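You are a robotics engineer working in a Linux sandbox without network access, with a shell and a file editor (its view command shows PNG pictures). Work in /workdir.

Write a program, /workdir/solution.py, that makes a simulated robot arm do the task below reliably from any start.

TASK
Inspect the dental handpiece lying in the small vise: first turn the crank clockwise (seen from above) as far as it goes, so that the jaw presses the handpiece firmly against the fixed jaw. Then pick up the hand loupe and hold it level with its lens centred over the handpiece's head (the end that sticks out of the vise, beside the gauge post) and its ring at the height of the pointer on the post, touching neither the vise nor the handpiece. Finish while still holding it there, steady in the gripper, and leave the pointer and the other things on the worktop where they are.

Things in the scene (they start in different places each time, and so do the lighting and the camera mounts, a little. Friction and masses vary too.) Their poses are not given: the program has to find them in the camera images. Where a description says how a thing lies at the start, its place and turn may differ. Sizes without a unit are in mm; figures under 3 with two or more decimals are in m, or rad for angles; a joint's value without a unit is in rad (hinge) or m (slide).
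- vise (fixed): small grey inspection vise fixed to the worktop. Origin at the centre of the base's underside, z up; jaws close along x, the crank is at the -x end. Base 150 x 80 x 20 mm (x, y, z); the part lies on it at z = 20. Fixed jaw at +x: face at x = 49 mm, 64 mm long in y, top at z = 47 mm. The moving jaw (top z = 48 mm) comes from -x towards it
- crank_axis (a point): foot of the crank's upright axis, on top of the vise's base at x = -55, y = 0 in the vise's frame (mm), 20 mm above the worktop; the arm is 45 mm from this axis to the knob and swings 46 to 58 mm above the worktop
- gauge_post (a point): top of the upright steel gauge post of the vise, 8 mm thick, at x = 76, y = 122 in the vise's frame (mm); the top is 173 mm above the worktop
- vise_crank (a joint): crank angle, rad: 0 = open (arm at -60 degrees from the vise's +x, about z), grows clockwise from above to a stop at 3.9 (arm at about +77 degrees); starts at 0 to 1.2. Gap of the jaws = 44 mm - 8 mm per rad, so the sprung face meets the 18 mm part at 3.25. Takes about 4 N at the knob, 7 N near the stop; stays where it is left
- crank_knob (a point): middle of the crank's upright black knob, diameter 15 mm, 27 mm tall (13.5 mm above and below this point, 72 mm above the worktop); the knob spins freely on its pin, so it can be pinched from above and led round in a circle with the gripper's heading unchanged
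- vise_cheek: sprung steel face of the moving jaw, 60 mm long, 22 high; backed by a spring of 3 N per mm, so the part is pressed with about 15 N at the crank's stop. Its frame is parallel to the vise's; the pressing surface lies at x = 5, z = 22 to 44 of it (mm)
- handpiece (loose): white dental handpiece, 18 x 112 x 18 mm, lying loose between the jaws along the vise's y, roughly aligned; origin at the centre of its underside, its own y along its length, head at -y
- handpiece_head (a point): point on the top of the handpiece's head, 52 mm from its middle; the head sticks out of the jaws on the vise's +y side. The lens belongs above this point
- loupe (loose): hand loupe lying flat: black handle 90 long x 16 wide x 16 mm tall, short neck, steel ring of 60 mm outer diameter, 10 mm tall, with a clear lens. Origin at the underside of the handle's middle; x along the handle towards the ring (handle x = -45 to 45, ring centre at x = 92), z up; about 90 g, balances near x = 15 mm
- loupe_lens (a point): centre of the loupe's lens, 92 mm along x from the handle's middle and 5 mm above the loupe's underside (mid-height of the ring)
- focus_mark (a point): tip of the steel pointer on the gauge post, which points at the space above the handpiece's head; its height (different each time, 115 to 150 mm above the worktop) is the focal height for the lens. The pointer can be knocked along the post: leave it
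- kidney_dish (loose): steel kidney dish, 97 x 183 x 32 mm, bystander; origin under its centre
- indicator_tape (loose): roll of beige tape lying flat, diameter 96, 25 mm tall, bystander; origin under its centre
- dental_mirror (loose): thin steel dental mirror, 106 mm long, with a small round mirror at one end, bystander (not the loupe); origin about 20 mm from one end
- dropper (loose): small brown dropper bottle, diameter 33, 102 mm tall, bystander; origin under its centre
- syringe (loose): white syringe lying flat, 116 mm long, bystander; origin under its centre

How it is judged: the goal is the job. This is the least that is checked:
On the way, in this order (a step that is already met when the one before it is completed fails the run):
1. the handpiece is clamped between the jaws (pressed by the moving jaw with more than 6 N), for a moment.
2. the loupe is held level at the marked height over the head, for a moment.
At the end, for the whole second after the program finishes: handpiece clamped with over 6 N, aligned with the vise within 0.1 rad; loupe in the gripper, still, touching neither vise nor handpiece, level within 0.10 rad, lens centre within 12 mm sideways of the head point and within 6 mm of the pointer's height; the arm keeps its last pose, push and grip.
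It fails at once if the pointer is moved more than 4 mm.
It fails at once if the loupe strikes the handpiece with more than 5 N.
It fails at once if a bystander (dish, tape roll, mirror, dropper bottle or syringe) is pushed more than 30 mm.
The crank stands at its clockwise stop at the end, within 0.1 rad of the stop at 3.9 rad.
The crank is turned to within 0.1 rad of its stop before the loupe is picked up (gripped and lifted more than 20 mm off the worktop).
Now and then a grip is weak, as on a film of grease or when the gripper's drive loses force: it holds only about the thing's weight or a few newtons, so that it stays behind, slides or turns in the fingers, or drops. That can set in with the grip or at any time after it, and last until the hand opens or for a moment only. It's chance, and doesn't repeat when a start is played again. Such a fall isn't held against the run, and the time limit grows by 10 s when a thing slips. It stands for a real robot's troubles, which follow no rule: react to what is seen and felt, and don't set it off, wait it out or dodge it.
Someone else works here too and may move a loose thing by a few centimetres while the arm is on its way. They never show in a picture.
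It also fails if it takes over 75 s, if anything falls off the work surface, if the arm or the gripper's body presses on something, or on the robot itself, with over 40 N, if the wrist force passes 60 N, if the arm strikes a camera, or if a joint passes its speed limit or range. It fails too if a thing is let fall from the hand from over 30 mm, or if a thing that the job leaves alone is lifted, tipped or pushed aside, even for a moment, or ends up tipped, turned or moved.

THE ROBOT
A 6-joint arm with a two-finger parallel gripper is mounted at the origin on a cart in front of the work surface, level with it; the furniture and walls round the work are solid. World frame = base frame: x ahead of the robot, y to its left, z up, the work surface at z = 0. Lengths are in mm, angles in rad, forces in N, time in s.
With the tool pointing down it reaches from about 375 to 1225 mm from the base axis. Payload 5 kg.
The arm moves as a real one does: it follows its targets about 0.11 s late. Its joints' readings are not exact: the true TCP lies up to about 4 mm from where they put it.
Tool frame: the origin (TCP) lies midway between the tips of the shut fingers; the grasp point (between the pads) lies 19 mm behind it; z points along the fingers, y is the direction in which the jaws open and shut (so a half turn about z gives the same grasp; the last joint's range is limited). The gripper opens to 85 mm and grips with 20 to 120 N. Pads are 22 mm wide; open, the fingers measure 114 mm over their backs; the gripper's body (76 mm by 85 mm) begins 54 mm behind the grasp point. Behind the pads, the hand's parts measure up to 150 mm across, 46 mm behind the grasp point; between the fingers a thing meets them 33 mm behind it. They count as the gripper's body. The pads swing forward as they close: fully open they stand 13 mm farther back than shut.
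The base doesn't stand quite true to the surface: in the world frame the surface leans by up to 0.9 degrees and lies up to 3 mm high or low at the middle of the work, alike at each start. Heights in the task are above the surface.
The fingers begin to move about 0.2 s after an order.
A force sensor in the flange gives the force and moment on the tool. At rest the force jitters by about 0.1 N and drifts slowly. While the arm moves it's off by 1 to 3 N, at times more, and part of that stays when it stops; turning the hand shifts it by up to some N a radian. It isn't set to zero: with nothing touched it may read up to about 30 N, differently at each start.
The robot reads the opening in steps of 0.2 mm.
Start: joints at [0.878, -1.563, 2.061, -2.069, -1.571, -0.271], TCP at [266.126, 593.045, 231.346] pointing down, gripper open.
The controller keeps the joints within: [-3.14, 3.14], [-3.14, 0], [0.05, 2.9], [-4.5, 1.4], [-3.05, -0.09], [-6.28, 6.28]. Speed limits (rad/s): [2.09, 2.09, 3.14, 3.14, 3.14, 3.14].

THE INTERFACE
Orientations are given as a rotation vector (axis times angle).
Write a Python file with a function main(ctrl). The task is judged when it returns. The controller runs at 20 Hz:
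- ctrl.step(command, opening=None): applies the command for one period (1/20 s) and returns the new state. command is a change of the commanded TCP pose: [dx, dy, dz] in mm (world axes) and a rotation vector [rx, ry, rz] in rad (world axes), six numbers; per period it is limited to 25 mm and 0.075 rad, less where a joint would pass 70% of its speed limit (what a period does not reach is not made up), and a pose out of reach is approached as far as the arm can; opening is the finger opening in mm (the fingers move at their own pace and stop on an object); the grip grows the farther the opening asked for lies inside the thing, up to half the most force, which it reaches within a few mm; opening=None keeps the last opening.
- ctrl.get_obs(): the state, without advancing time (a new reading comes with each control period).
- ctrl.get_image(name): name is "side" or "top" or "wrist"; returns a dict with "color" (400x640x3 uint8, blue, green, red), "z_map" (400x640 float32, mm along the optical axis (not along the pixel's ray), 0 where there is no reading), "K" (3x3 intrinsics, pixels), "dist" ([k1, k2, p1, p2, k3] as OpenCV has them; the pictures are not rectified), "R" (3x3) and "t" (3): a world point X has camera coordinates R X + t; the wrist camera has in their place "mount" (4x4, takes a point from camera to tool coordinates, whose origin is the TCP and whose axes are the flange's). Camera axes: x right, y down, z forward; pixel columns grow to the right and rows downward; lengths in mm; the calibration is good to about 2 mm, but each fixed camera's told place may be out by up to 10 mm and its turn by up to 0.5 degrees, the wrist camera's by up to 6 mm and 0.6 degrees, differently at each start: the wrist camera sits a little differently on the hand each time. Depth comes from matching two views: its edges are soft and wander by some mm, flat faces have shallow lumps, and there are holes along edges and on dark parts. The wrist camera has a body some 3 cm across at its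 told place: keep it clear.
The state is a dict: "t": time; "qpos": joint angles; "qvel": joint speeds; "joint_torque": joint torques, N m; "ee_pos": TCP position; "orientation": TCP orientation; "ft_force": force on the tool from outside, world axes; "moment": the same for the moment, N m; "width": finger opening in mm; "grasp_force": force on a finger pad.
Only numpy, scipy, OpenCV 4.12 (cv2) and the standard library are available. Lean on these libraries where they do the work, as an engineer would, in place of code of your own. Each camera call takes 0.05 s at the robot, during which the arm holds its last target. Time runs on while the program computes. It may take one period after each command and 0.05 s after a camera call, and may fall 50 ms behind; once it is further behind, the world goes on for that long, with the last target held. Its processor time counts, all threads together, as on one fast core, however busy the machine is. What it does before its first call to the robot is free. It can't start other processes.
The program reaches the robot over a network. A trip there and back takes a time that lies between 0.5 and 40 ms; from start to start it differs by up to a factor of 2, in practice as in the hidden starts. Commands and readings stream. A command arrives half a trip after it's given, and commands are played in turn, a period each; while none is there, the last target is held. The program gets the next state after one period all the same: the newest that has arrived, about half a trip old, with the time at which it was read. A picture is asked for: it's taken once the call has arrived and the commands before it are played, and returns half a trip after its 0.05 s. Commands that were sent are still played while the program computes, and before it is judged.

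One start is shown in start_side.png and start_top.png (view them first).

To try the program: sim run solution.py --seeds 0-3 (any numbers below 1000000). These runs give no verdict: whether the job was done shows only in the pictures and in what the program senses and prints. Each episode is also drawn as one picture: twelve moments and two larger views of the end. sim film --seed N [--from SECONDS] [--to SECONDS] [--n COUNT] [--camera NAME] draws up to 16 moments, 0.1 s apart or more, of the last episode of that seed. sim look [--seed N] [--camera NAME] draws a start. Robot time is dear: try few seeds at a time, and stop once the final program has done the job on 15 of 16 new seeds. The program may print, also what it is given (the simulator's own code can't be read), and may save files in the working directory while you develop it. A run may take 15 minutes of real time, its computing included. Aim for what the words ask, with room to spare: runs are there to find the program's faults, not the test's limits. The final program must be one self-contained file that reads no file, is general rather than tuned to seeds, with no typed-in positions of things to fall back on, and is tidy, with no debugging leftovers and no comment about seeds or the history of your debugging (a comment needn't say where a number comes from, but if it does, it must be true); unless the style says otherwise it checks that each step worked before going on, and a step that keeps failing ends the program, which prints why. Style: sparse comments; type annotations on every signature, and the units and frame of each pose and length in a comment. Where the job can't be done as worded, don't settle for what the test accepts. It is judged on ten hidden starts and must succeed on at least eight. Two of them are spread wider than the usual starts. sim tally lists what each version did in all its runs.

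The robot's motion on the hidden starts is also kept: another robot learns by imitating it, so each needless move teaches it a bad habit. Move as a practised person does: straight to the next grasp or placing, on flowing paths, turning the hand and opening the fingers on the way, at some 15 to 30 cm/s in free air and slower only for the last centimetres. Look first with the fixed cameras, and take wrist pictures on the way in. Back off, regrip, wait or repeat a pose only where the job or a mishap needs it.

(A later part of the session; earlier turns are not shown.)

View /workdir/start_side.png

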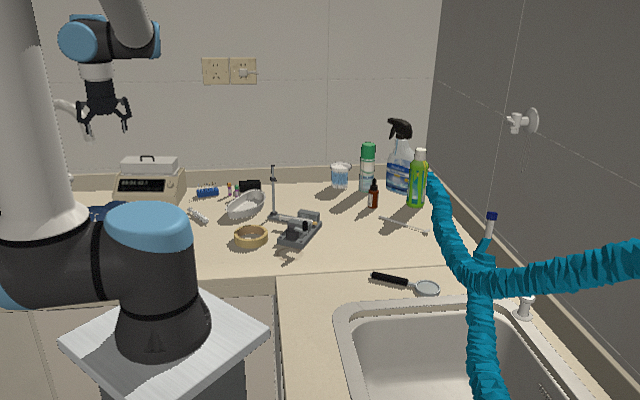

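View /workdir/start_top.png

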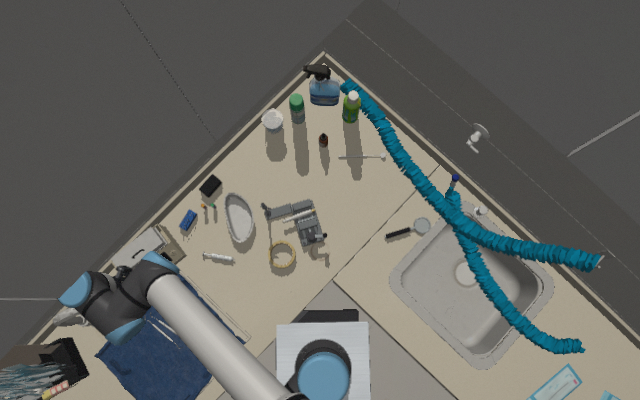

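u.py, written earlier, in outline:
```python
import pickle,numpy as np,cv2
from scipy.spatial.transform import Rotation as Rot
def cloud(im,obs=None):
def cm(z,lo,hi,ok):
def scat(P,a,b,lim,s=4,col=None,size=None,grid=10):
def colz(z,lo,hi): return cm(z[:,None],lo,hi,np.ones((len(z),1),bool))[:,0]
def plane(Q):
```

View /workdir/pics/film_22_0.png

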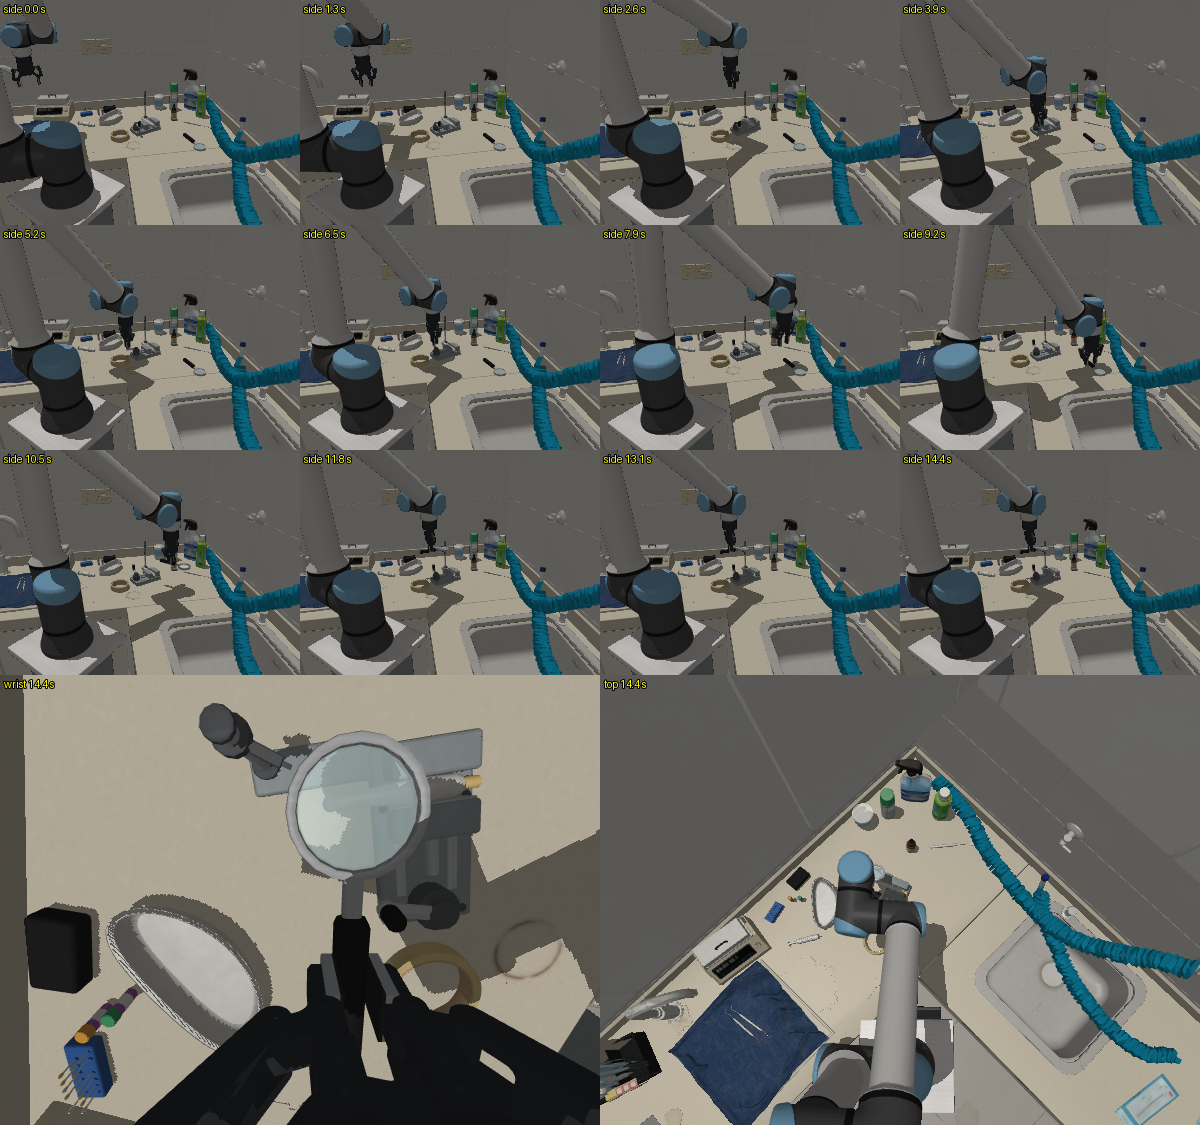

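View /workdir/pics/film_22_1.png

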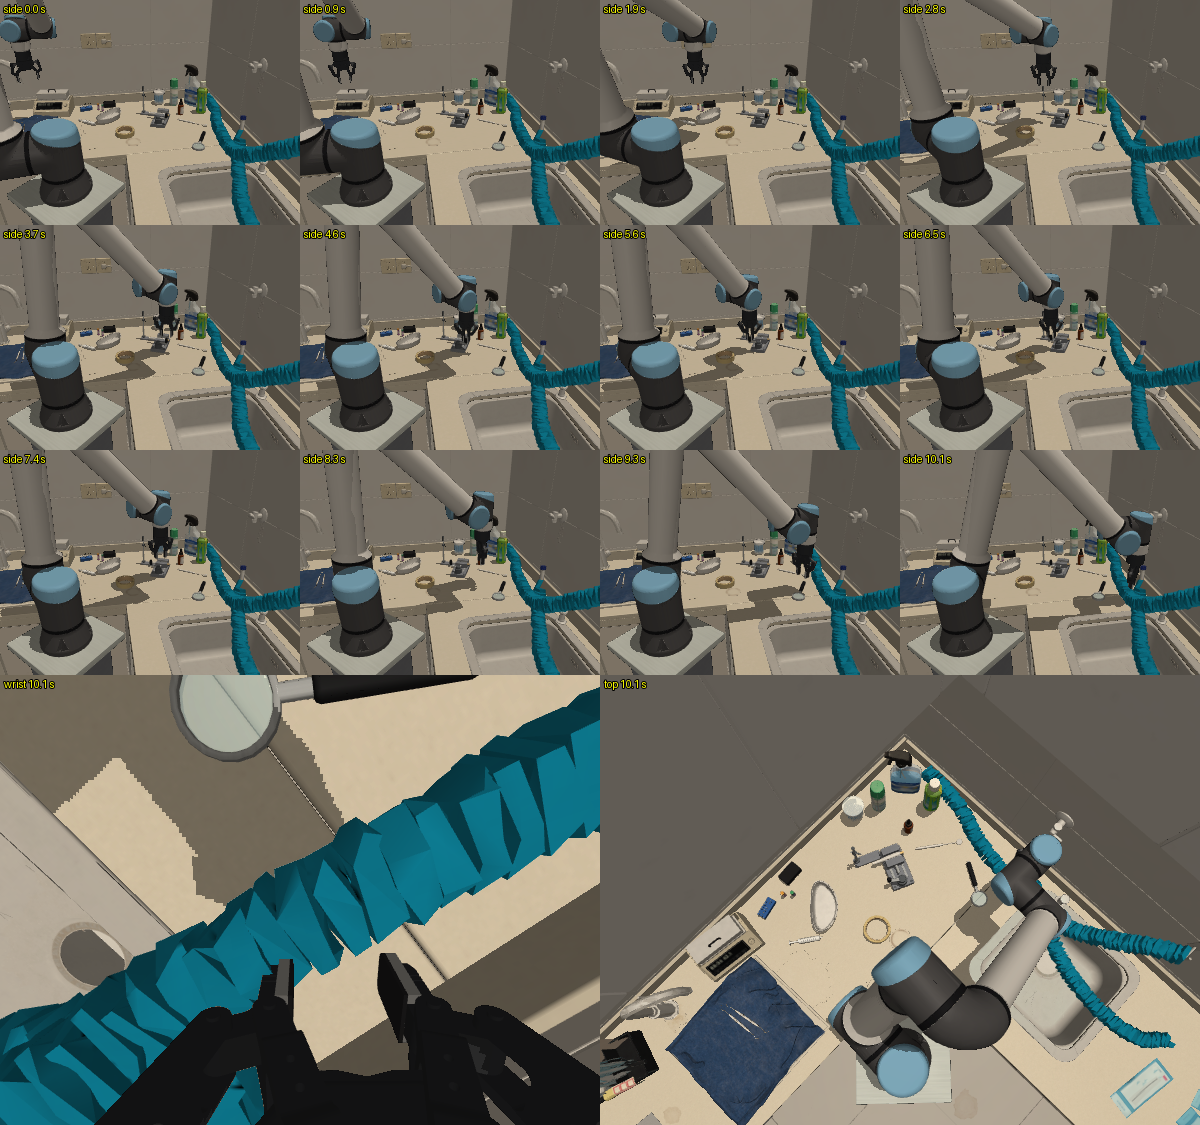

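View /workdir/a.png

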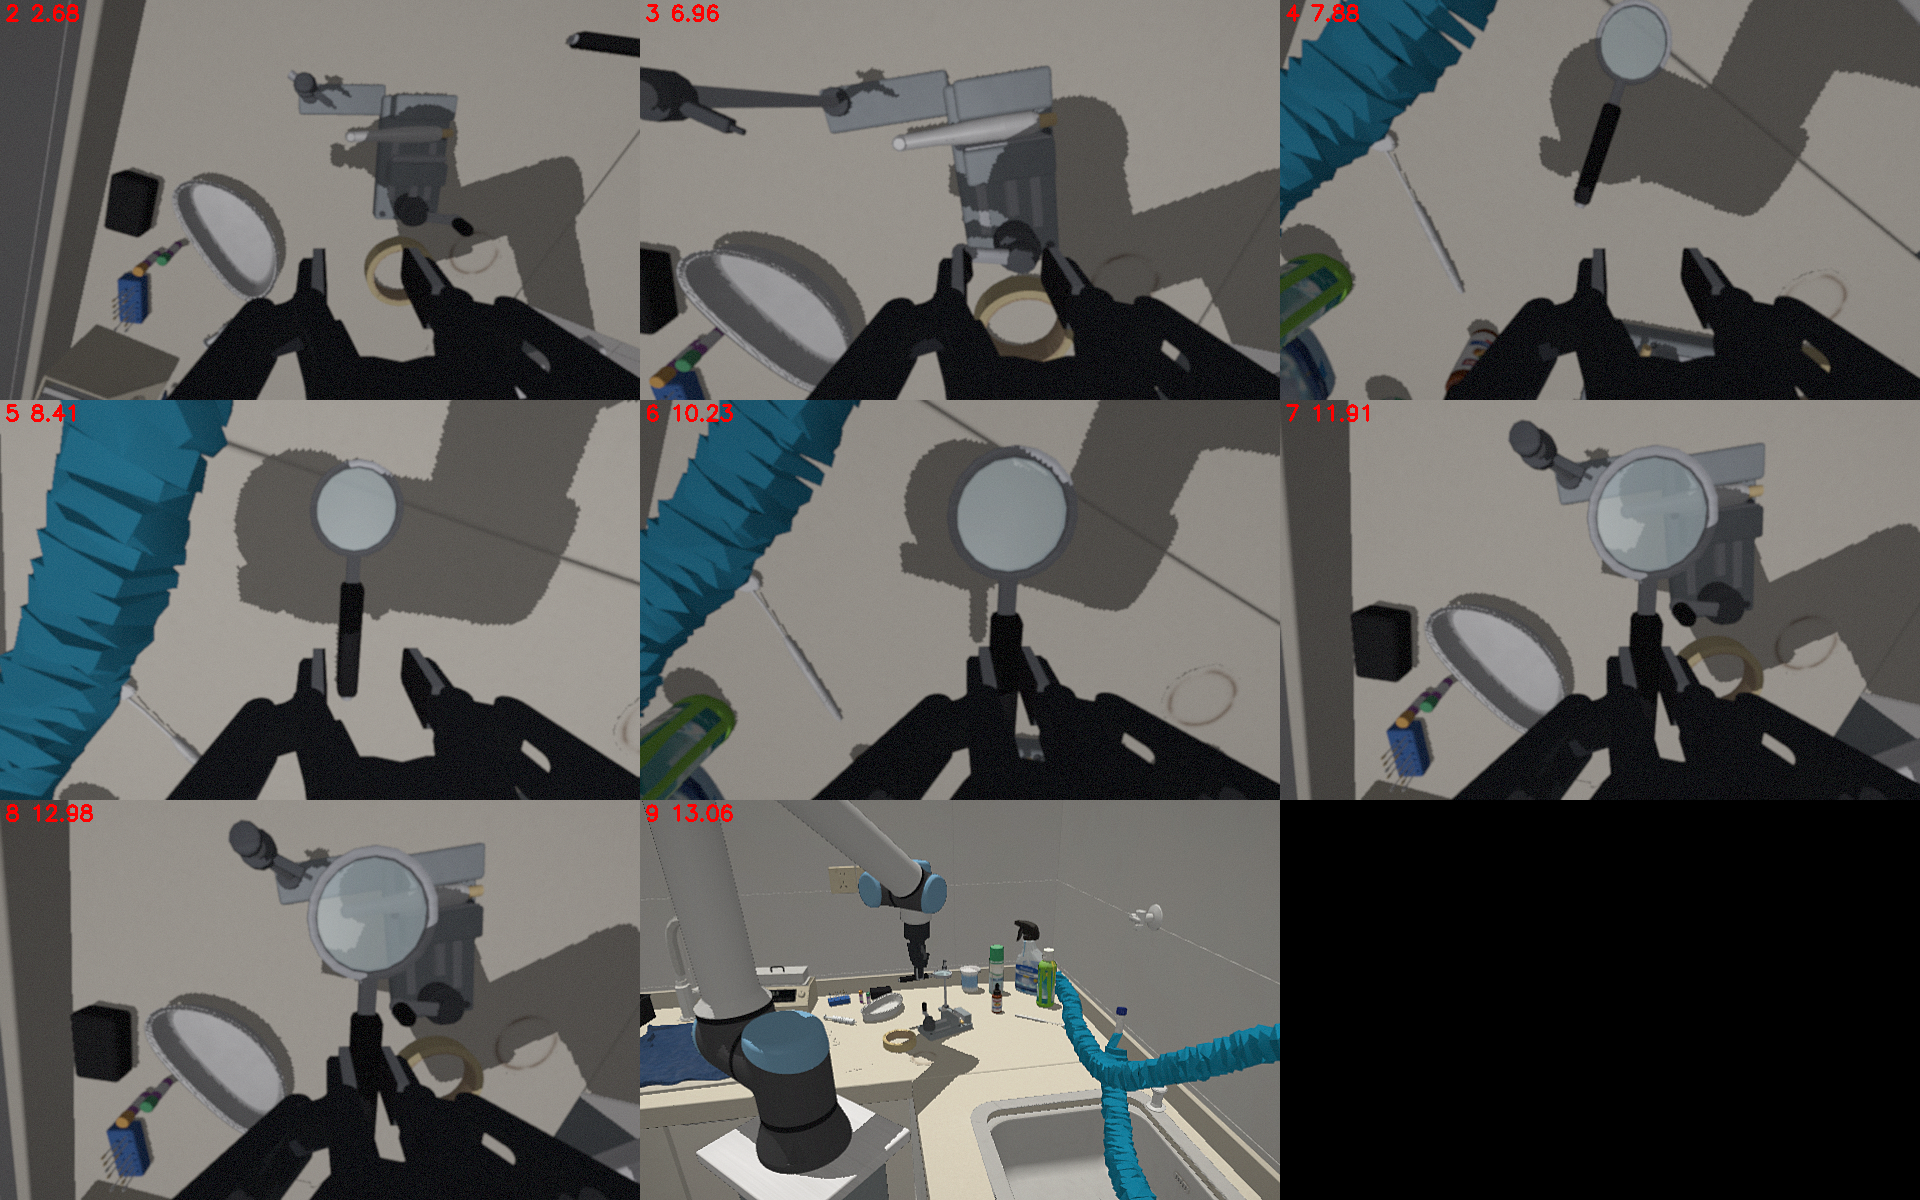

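```bash
cd /workdir; cat > lg.py <<'E'
from u import *
import sys,solution as S
np.set_printoptions(precision=1)
d=pickle.load(open(f'data/{sys.argv[1]}.pkl','rb'));V=d['res']['refine_vise'];f0=None
for o in d['log']:
    if float(sys.argv[2])<o['t']<float(sys.argv[3]):
        if f0 is None:f0=o['ft_force']
        p=S.local(V,o['ee_pos']);b=S.bearing(p[:2]-S.CRANK_AXIS);f=V[:3,:3].T@(o['ft_force']-f0)
        print('%.2f'%o['t'],p,'a %.2f r %.1f'%((S.CRANK_ZERO-b)%6.283,S.reach(p,S.CRANK_AXIS)),np.r_[f[:2]@rot2(b),f[2]],'w %.1f g %.1f v %.0f'%(o['width'],o['grasp_force'],20*np.linalg.norm(o['cmd'][:3])))
E
python3 lg.py r_0031.470 3.6 7.0;python3 lg.py r_0014.688 3.5 6.5
```

```text
3.65 [-42.9 -35.8 123.7] a 0.20 r 37.8 [0. 0. 0.] w 42.0 g 0.0 v 101
3.70 [-44.1 -40.  116.8] a 0.26 r 41.4 [-0.2 -0.2  0.8] w 42.0 g 0.0 v 128
3.75 [-44.8 -42.3 110.8] a 0.29 r 43.5 [-1.2 -0.8  1.9] w 42.0 g 0.0 v 164
3.80 [-44.9 -43.4 104.7] a 0.29 r 44.6 [-2.   0.1  2.9] w 42.0 g 0.0 v 150
3.85 [-44.9 -43.8  97.7] a 0.30 r 45.0 [-1.4  0.   2.7] w 42.0 g 0.0 v 122
3.90 [-44.9 -43.9  90.4] a 0.30 r 45.1 [-1.9 -0.   1.3] w 42.0 g 0.0 v 100
3.95 [-45.  -43.9  83.7] a 0.30 r 45.1 [-1.9  0.6  0.8] w 42.0 g 0.0 v 82
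4.00 [-45.1 -43.9  77.9] a 0.30 r 45.0 [-2.4  0.8  0.5] w 42.0 g 0.0 v 55
4.05 [-45.1 -43.9  73.1] a 0.30 r 45.0 [-1.   1.7 -0. ] w 42.0 g 0.0 v 16
4.10 [-45.2 -43.9  69.5] a 0.30 r 45.0 [-1.2  0.6  0.1] w 42.0 g 0.0 v 0
4.15 [-45.2 -43.8  67.4] a 0.30 r 44.9 [-1.3 -0.4  0.3] w 42.0 g 0.0 v 0
4.20 [-45.2 -43.8  66.5] a 0.30 r 44.9 [-1.6 -0.5  1.1] w 42.0 g 0.0 v 0
4.25 [-45.1 -43.9  66.1] a 0.30 r 44.9 [-1.7  0.   1.1] w 42.0 g 0.0 v 0
4.30 [-45.1 -43.9  66. ] a 0.30 r 45.0 [-1.5  0.4  1.2] w 40.6 g 0.0 v 0
4.35 [-45.  -43.9  66. ] a 0.30 r 45.0 [-1.7  0.3  1.3] w 33.7 g 0.0 v 0
4.40 [-45.  -43.9  66. ] a 0.30 r 45.0 [-1.8  0.5  1.2] w 26.2 g 0.0 v 0
4.45 [-45.  -43.9  66. ] a 0.30 r 45.0 [-1.8  0.5  1.5] w 18.6 g 0.0 v 0
4.50 [-44.9 -44.1  66.1] a 0.30 r 45.2 [ 3.  -3.2  3.5] w 14.2 g 15.5 v 0
4.55 [-44.9 -44.1  66.1] a 0.30 r 45.3 [ 2.3 -2.2  3.2] w 14.0 g 17.9 v 23
4.60 [-45.  -44.2  66.1] a 0.30 r 45.3 [1.7 0.1 2.2] w 14.0 g 17.8 v 45
4.65 [-45.5 -44.3  66.2] a 0.31 r 45.3 [ 0.5  5.4 -1.9] w 14.0 g 17.5 v 67
4.70 [-47.  -44.5  66.2] a 0.35 r 45.3 [ 0.6  5.7 -2.3] w 14.0 g 17.6 v 90
4.75 [-49.5 -44.9  66.2] a 0.40 r 45.2 [-0.5  5.8 -3.3] w 14.0 g 17.5 v 112
4.80 [-53.2 -45.1  66.2] a 0.48 r 45.1 [-0.6  6.2 -4.3] w 14.0 g 17.5 v 126
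4.85 [-57.9 -44.9  66.2] a 0.59 r 45.0 [ 0.4  5.9 -4.6] w 14.0 g 17.5 v 126
4.90 [-63.4 -44.1  66.2] a 0.71 r 44.9 [ 2.2  5.4 -4. ] w 14.0 g 17.6 v 126
4.95 [-69.1 -42.4  66.2] a 0.85 r 44.7 [ 2.2  5.  -3.6] w 14.0 g 17.7 v 126
5.00 [-74.8 -40.   66.2] a 0.98 r 44.6 [ 2.2  4.4 -4.2] w 14.0 g 17.7 v 126
5.05 [-80.1 -36.8  66.2] a 1.12 r 44.6 [ 2.1  4.3 -1.8] w 14.0 g 17.8 v 126
5.10 [-84.9 -33.   66.2] a 1.26 r 44.5 [ 0.8  5.5 -1.8] w 14.0 g 17.9 v 126
5.15 [-89.1 -28.4  66.2] a 1.40 r 44.4 [ 1.4  4.8 -0. ] w 14.0 g 17.9 v 126
5.20 [-92.6 -23.4  66.3] a 1.54 r 44.3 [0.5 4.3 0.6] w 14.0 g 18.1 v 126
5.25 [-95.4 -17.9  66.3] a 1.68 r 44.2 [0.2 3.9 2.7] w 14.0 g 18.2 v 126
5.30 [-97.5 -12.1  66.3] a 1.82 r 44.1 [1.7 3.7 3.8] w 14.0 g 18.3 v 126
5.35 [-98.7  -6.   66.3] a 1.96 r 44.1 [2.6 3.9 6. ] w 14.0 g 18.5 v 126
5.40 [-99.1   0.2  66.3] a 2.10 r 44.1 [3.5 3.3 7.9] w 14.0 g 18.6 v 126
5.45 [-98.6   6.3  66.3] a 2.24 r 44.0 [4.  4.6 8.7] w 14.0 g 18.7 v 126
5.50 [-97.3  12.4  66.3] a 2.38 r 44.1 [ 5.9  5.  10.8] w 14.0 g 18.9 v 126
5.55 [-95.1  18.2  66.3] a 2.52 r 44.1 [ 6.4  4.8 12.7] w 14.0 g 19.0 v 126
5.60 [-92.2  23.7  66.3] a 2.66 r 44.1 [ 7.6  4.1 14. ] w 14.0 g 19.1 v 126
5.65 [-88.6  28.8  66.3] a 2.80 r 44.2 [ 8.2  4.7 14.4] w 14.0 g 19.2 v 126
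5.70 [-84.3  33.3  66.3] a 2.94 r 44.3 [ 8.2  4.4 15.8] w 14.0 g 19.3 v 126
5.75 [-79.4  37.1  66.3] a 3.08 r 44.4 [ 8.6  5.1 15.3] w 14.0 g 19.3 v 126
5.80 [-74.   40.3  66.3] a 3.22 r 44.5 [ 9.3  5.3 15.2] w 14.0 g 19.3 v 109
5.85 [-68.3  42.6  66.3] a 3.36 r 44.7 [ 8.9  6.1 15.1] w 14.0 g 19.3 v 90
5.90 [-62.8  44.2  66.3] a 3.49 r 44.8 [ 8.3  6.4 14.5] w 14.0 g 19.2 v 70
5.95 [-57.8  44.9  66.3] a 3.60 r 45.0 [ 6.9  6.6 13. ] w 14.0 g 19.1 v 48
6.00 [-53.7  45.2  66.3] a 3.69 r 45.2 [ 4.8  6.8 13. ] w 14.0 g 19.1 v 24
6.05 [-50.5  45.1  66.3] a 3.76 r 45.3 [ 3.1  7.7 13.4] w 14.0 g 19.0 v 14
6.10 [-48.4  44.9  66.3] a 3.81 r 45.4 [ 2.   7.2 12.6] w 14.0 g 19.0 v 14
6.15 [-47.1  44.8  66.3] a 3.84 r 45.5 [ 1.3  7.3 13.7] w 14.0 g 19.1 v 14
6.20 [-46.1  44.6  66.3] a 3.86 r 45.5 [ 0.7  7.  13.8] w 14.0 g 19.1 v 14
6.25 [-45.4  44.5  66.3] a 3.88 r 45.5 [-0.1  6.9 14. ] w 14.0 g 19.1 v 14
6.30 [-44.7  44.3  66.3] a 3.89 r 45.5 [ 0.1  6.5 13.7] w 14.0 g 19.1 v 14
6.35 [-44.1  44.2  66.3] a 3.91 r 45.5 [ 0.8  7.5 13.9] w 14.0 g 19.1 v 14
6.40 [-43.4  44.   66.3] a 3.92 r 45.5 [ 0.8 10.1 14.6] w 14.0 g 19.2 v 14
6.45 [-43.1  43.9  66.1] a 3.93 r 45.5 [ 2.  16.9 20.4] w 14.0 g 19.8 v 14
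6.50 [-42.8  43.8  66. ] a 3.94 r 45.5 [ 2.1 23.2 24.9] w 14.0 g 20.3 v 0
6.55 [-42.5  43.8  65.8] a 3.94 r 45.5 [ 3.4 27.3 28.5] w 14.0 g 20.7 v 0
6.60 [-42.4  43.8  65.8] a 3.95 r 45.5 [ 3.6 28.6 28.9] w 14.0 g 20.7 v 0
6.65 [-42.3  43.8  65.7] a 3.95 r 45.6 [ 4.  29.2 29.6] w 14.0 g 20.8 v 0
6.70 [-42.2  43.7  65.7] a 3.95 r 45.6 [3.5 2.  1.6] w 15.5 g 0.7 v 0
6.75 [-41.5  43.3  66. ] a 3.97 r 45.4 [2.  0.3 0.7] w 22.4 g 0.0 v 0
6.80 [-41.3  43.2  66. ] a 3.97 r 45.3 [1.8 0.4 0.4] w 30.0 g 0.0 v 20
6.85 [-41.3  43.1  66.1] a 3.97 r 45.3 [1.7 0.4 0.6] w 37.3 g 0.0 v 60
6.90 [-41.3  43.1  66.8] a 3.97 r 45.2 [ 1.6  0.8 -0.2] w 41.7 g 0.0 v 100
6.95 [-41.3  43.   68.7] a 3.97 r 45.1 [ 1.8  1.  -0.3] w 42.0 g 0.0 v 140
3.55 [-69.4 -42.4  92.2] a 0.85 r 44.8 [0. 0. 0.] w 42.0 g 0.0 v 105
3.60 [-69.5 -42.4  85.3] a 0.85 r 44.9 [ 1.   0.9 -0.3] w 42.0 g 0.0 v 86
3.65 [-69.6 -42.5  79.2] a 0.85 r 44.9 [1.5 1.7 0.1] w 42.0 g 0.0 v 64
3.70 [-69.6 -42.5  74.2] a 0.85 r 45.0 [ 0.9  1.4 -0.8] w 42.0 g 0.0 v 24
3.75 [-69.7 -42.5  70.3] a 0.86 r 45.0 [ 0.3  1.1 -0.7] w 42.0 g 0.0 v 2
3.80 [-69.7 -42.5  67.8] a 0.86 r 45.0 [ 0.5  1.4 -0.9] w 42.0 g 0.0 v 0
3.85 [-69.7 -42.5  66.6] a 0.86 r 45.0 [ 1.1  0.8 -0.6] w 42.0 g 0.0 v 0
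3.90 [-69.6 -42.6  66.2] a 0.85 r 45.0 [ 0.9  1.2 -0.1] w 42.0 g 0.0 v 0
3.95 [-69.6 -42.6  66. ] a 0.85 r 45.0 [ 0.7  1.4 -0.3] w 42.0 g 0.0 v 0
4.00 [-69.5 -42.6  66. ] a 0.85 r 45.0 [ 0.6  1.3 -0.1] w 40.6 g 0.0 v 0
4.05 [-69.5 -42.6  66. ] a 0.85 r 45.0 [ 0.7  1.1 -0.2] w 33.7 g 0.0 v 0
4.10 [-69.5 -42.6  66. ] a 0.85 r 45.0 [ 0.6  1.  -0.1] w 26.2 g 0.0 v 0
4.15 [-69.5 -42.6  66. ] a 0.85 r 45.0 [0.8 1.3 0. ] w 18.6 g 0.9 v 0
4.20 [-69.2 -43.3  66.3] a 0.84 r 45.6 [12.5  2.7  0.8] w 14.2 g 14.3 v 0
4.25 [-69.3 -43.3  66.3] a 0.84 r 45.6 [11.6  3.   1.3] w 14.0 g 17.3 v 23
4.30 [-69.3 -43.3  66.3] a 0.84 r 45.6 [10.7  4.7  0.5] w 14.0 g 17.2 v 45
4.35 [-70.  -43.1  66.3] a 0.86 r 45.7 [ 8.6  5.1 -1.2] w 14.0 g 17.1 v 67
4.40 [-71.4 -42.6  66.3] a 0.89 r 45.6 [ 4.6  6.2 -1.4] w 14.0 g 17.1 v 90
4.45 [-73.8 -41.4  66.3] a 0.95 r 45.5 [-0.1  6.6 -2.3] w 14.0 g 17.0 v 112
4.50 [-77.1 -39.6  66.2] a 1.03 r 45.3 [-5.5  7.6 -5.3] w 14.0 g 16.8 v 126
4.55 [-80.9 -36.8  66.2] a 1.14 r 45.0 [-11.4   8.3  -7.6] w 14.0 g 16.7 v 126
4.60 [-84.9 -33.1  66.3] a 1.26 r 44.6 [-16.3   8.7 -10.2] w 14.0 g 16.5 v 86
4.65 [-88.6 -28.7  66.3] a 1.39 r 44.2 [-20.3   8.  -13.5] w 14.0 g 16.4 v 52
4.70 [-91.3 -24.7  66.5] a 1.50 r 43.9 [-23.7   8.2 -15.3] w 14.0 g 16.2 v 26
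4.75 [-92.9 -21.6  66.5] a 1.58 r 43.6 [-26.    8.1 -18.3] w 14.0 g 16.1 v 21
4.80 [-93.7 -19.4  66.5] a 1.63 r 43.3 [-24.3   7.5 -18.8] w 14.0 g 16.0 v 21
4.85 [-94.1 -18.   66.5] a 1.66 r 43.1 [-20.    6.9 -16.1] w 14.0 g 16.2 v 21
4.90 [-94.4 -16.9  66.4] a 1.69 r 42.8 [-14.1   6.7 -12.2] w 14.0 g 16.6 v 35
4.95 [-94.5 -15.8  66.4] a 1.71 r 42.6 [-8.   6.8 -8. ] w 14.0 g 17.0 v 57
5.00 [-94.8 -14.4  66.3] a 1.75 r 42.3 [-3.8  7.2 -4.8] w 14.0 g 17.3 v 79
5.05 [-95.3 -12.2  66.2] a 1.80 r 42.1 [-1.8  7.7 -2. ] w 14.0 g 17.6 v 102
5.10 [-95.8  -9.   66.2] a 1.88 r 41.8 [-0.3  8.1 -0.5] w 14.0 g 17.7 v 124
5.15 [-96.2  -4.8  66.2] a 1.98 r 41.5 [-1.4  7.7 -0.7] w 14.0 g 17.7 v 126
5.20 [-96.3   0.5  66.2] a 2.11 r 41.3 [-3.4  7.5 -2.2] w 14.0 g 17.6 v 126
5.25 [-95.6   6.2  66.2] a 2.25 r 41.1 [-7.9  8.1 -4.4] w 14.0 g 17.3 v 126
5.30 [-94.2  12.1  66.3] a 2.39 r 41.0 [-11.9   6.8  -8. ] w 14.0 g 17.1 v 118
5.35 [-91.9  17.7  66.3] a 2.54 r 41.0 [-15.3   6.1 -10.1] w 14.0 g 17.0 v 93
5.40 [-89.1  22.8  66.3] a 2.68 r 41.0 [-16.8   5.2 -10.8] w 14.0 g 17.0 v 70
5.45 [-86.2  26.9  66.3] a 2.81 r 41.1 [-18.8   4.6 -10.8] w 14.0 g 17.0 v 62
5.50 [-83.3  30.   66.3] a 2.91 r 41.2 [-18.1   4.8 -11. ] w 14.0 g 17.1 v 48
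5.55 [-80.8  32.3  66.3] a 2.99 r 41.3 [-17.3   3.8  -8.9] w 14.0 g 17.3 v 53
5.60 [-78.4  34.1  66.3] a 3.06 r 41.4 [-14.5   4.1  -5.6] w 14.0 g 17.5 v 61
5.65 [-76.1  35.6  66.2] a 3.13 r 41.4 [-11.4   3.8  -2. ] w 14.0 g 17.7 v 82
5.70 [-73.6  37.1  66.1] a 3.20 r 41.5 [-7.7  4.5  1.1] w 14.0 g 17.9 v 104
5.75 [-70.4  38.6  66. ] a 3.29 r 41.6 [-5.9  4.7  2.8] w 14.0 g 18.0 v 124
5.80 [-66.3  40.2  66. ] a 3.39 r 41.8 [-3.7  5.9  4. ] w 14.0 g 18.2 v 105
5.85 [-61.3  41.6  66. ] a 3.51 r 42.1 [-2.   6.1  5.3] w 14.0 g 18.3 v 85
5.90 [-56.2  42.5  66. ] a 3.64 r 42.6 [-1.6  6.5  5.5] w 14.0 g 18.3 v 64
5.95 [-51.5  42.9  66. ] a 3.75 r 43.0 [-3.5  4.8  5.7] w 14.0 g 18.3 v 43
6.00 [-47.7  42.8  66. ] a 3.83 r 43.4 [-4.8  6.   5.6] w 14.0 g 18.4 v 17
6.05 [-44.8  42.5  66. ] a 3.90 r 43.7 [-6.1  5.2  7.4] w 14.0 g 18.4 v 14
6.10 [-43.   42.3  66. ] a 3.94 r 43.9 [-6.6  4.8  7.4] w 14.0 g 18.5 v 14
6.15 [-41.9  42.   66. ] a 3.97 r 44.0 [-6.3  5.5  8. ] w 14.0 g 18.5 v 14
6.20 [-41.1  41.8  66. ] a 3.99 r 44.0 [-6.3  5.4  8.5] w 14.0 g 18.6 v 14
6.25 [-40.4  41.6  66. ] a 4.00 r 44.1 [-5.6  5.8  8.8] w 14.0 g 18.6 v 14
6.30 [-39.9  41.4  65.9] a 4.01 r 44.1 [-5.1 11.6 12.2] w 14.0 g 18.9 v 14
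6.35 [-39.6  41.3  65.8] a 4.02 r 44.1 [-4.  18.  16.8] w 14.0 g 19.4 v 0
6.40 [-39.3  41.3  65.6] a 4.03 r 44.1 [-3.8 22.6 21.1] w 14.0 g 19.8 v 0
6.45 [-39.2  41.3  65.6] a 4.03 r 44.2 [-3.6 23.9 22.1] w 14.0 g 20.0 v 0
```

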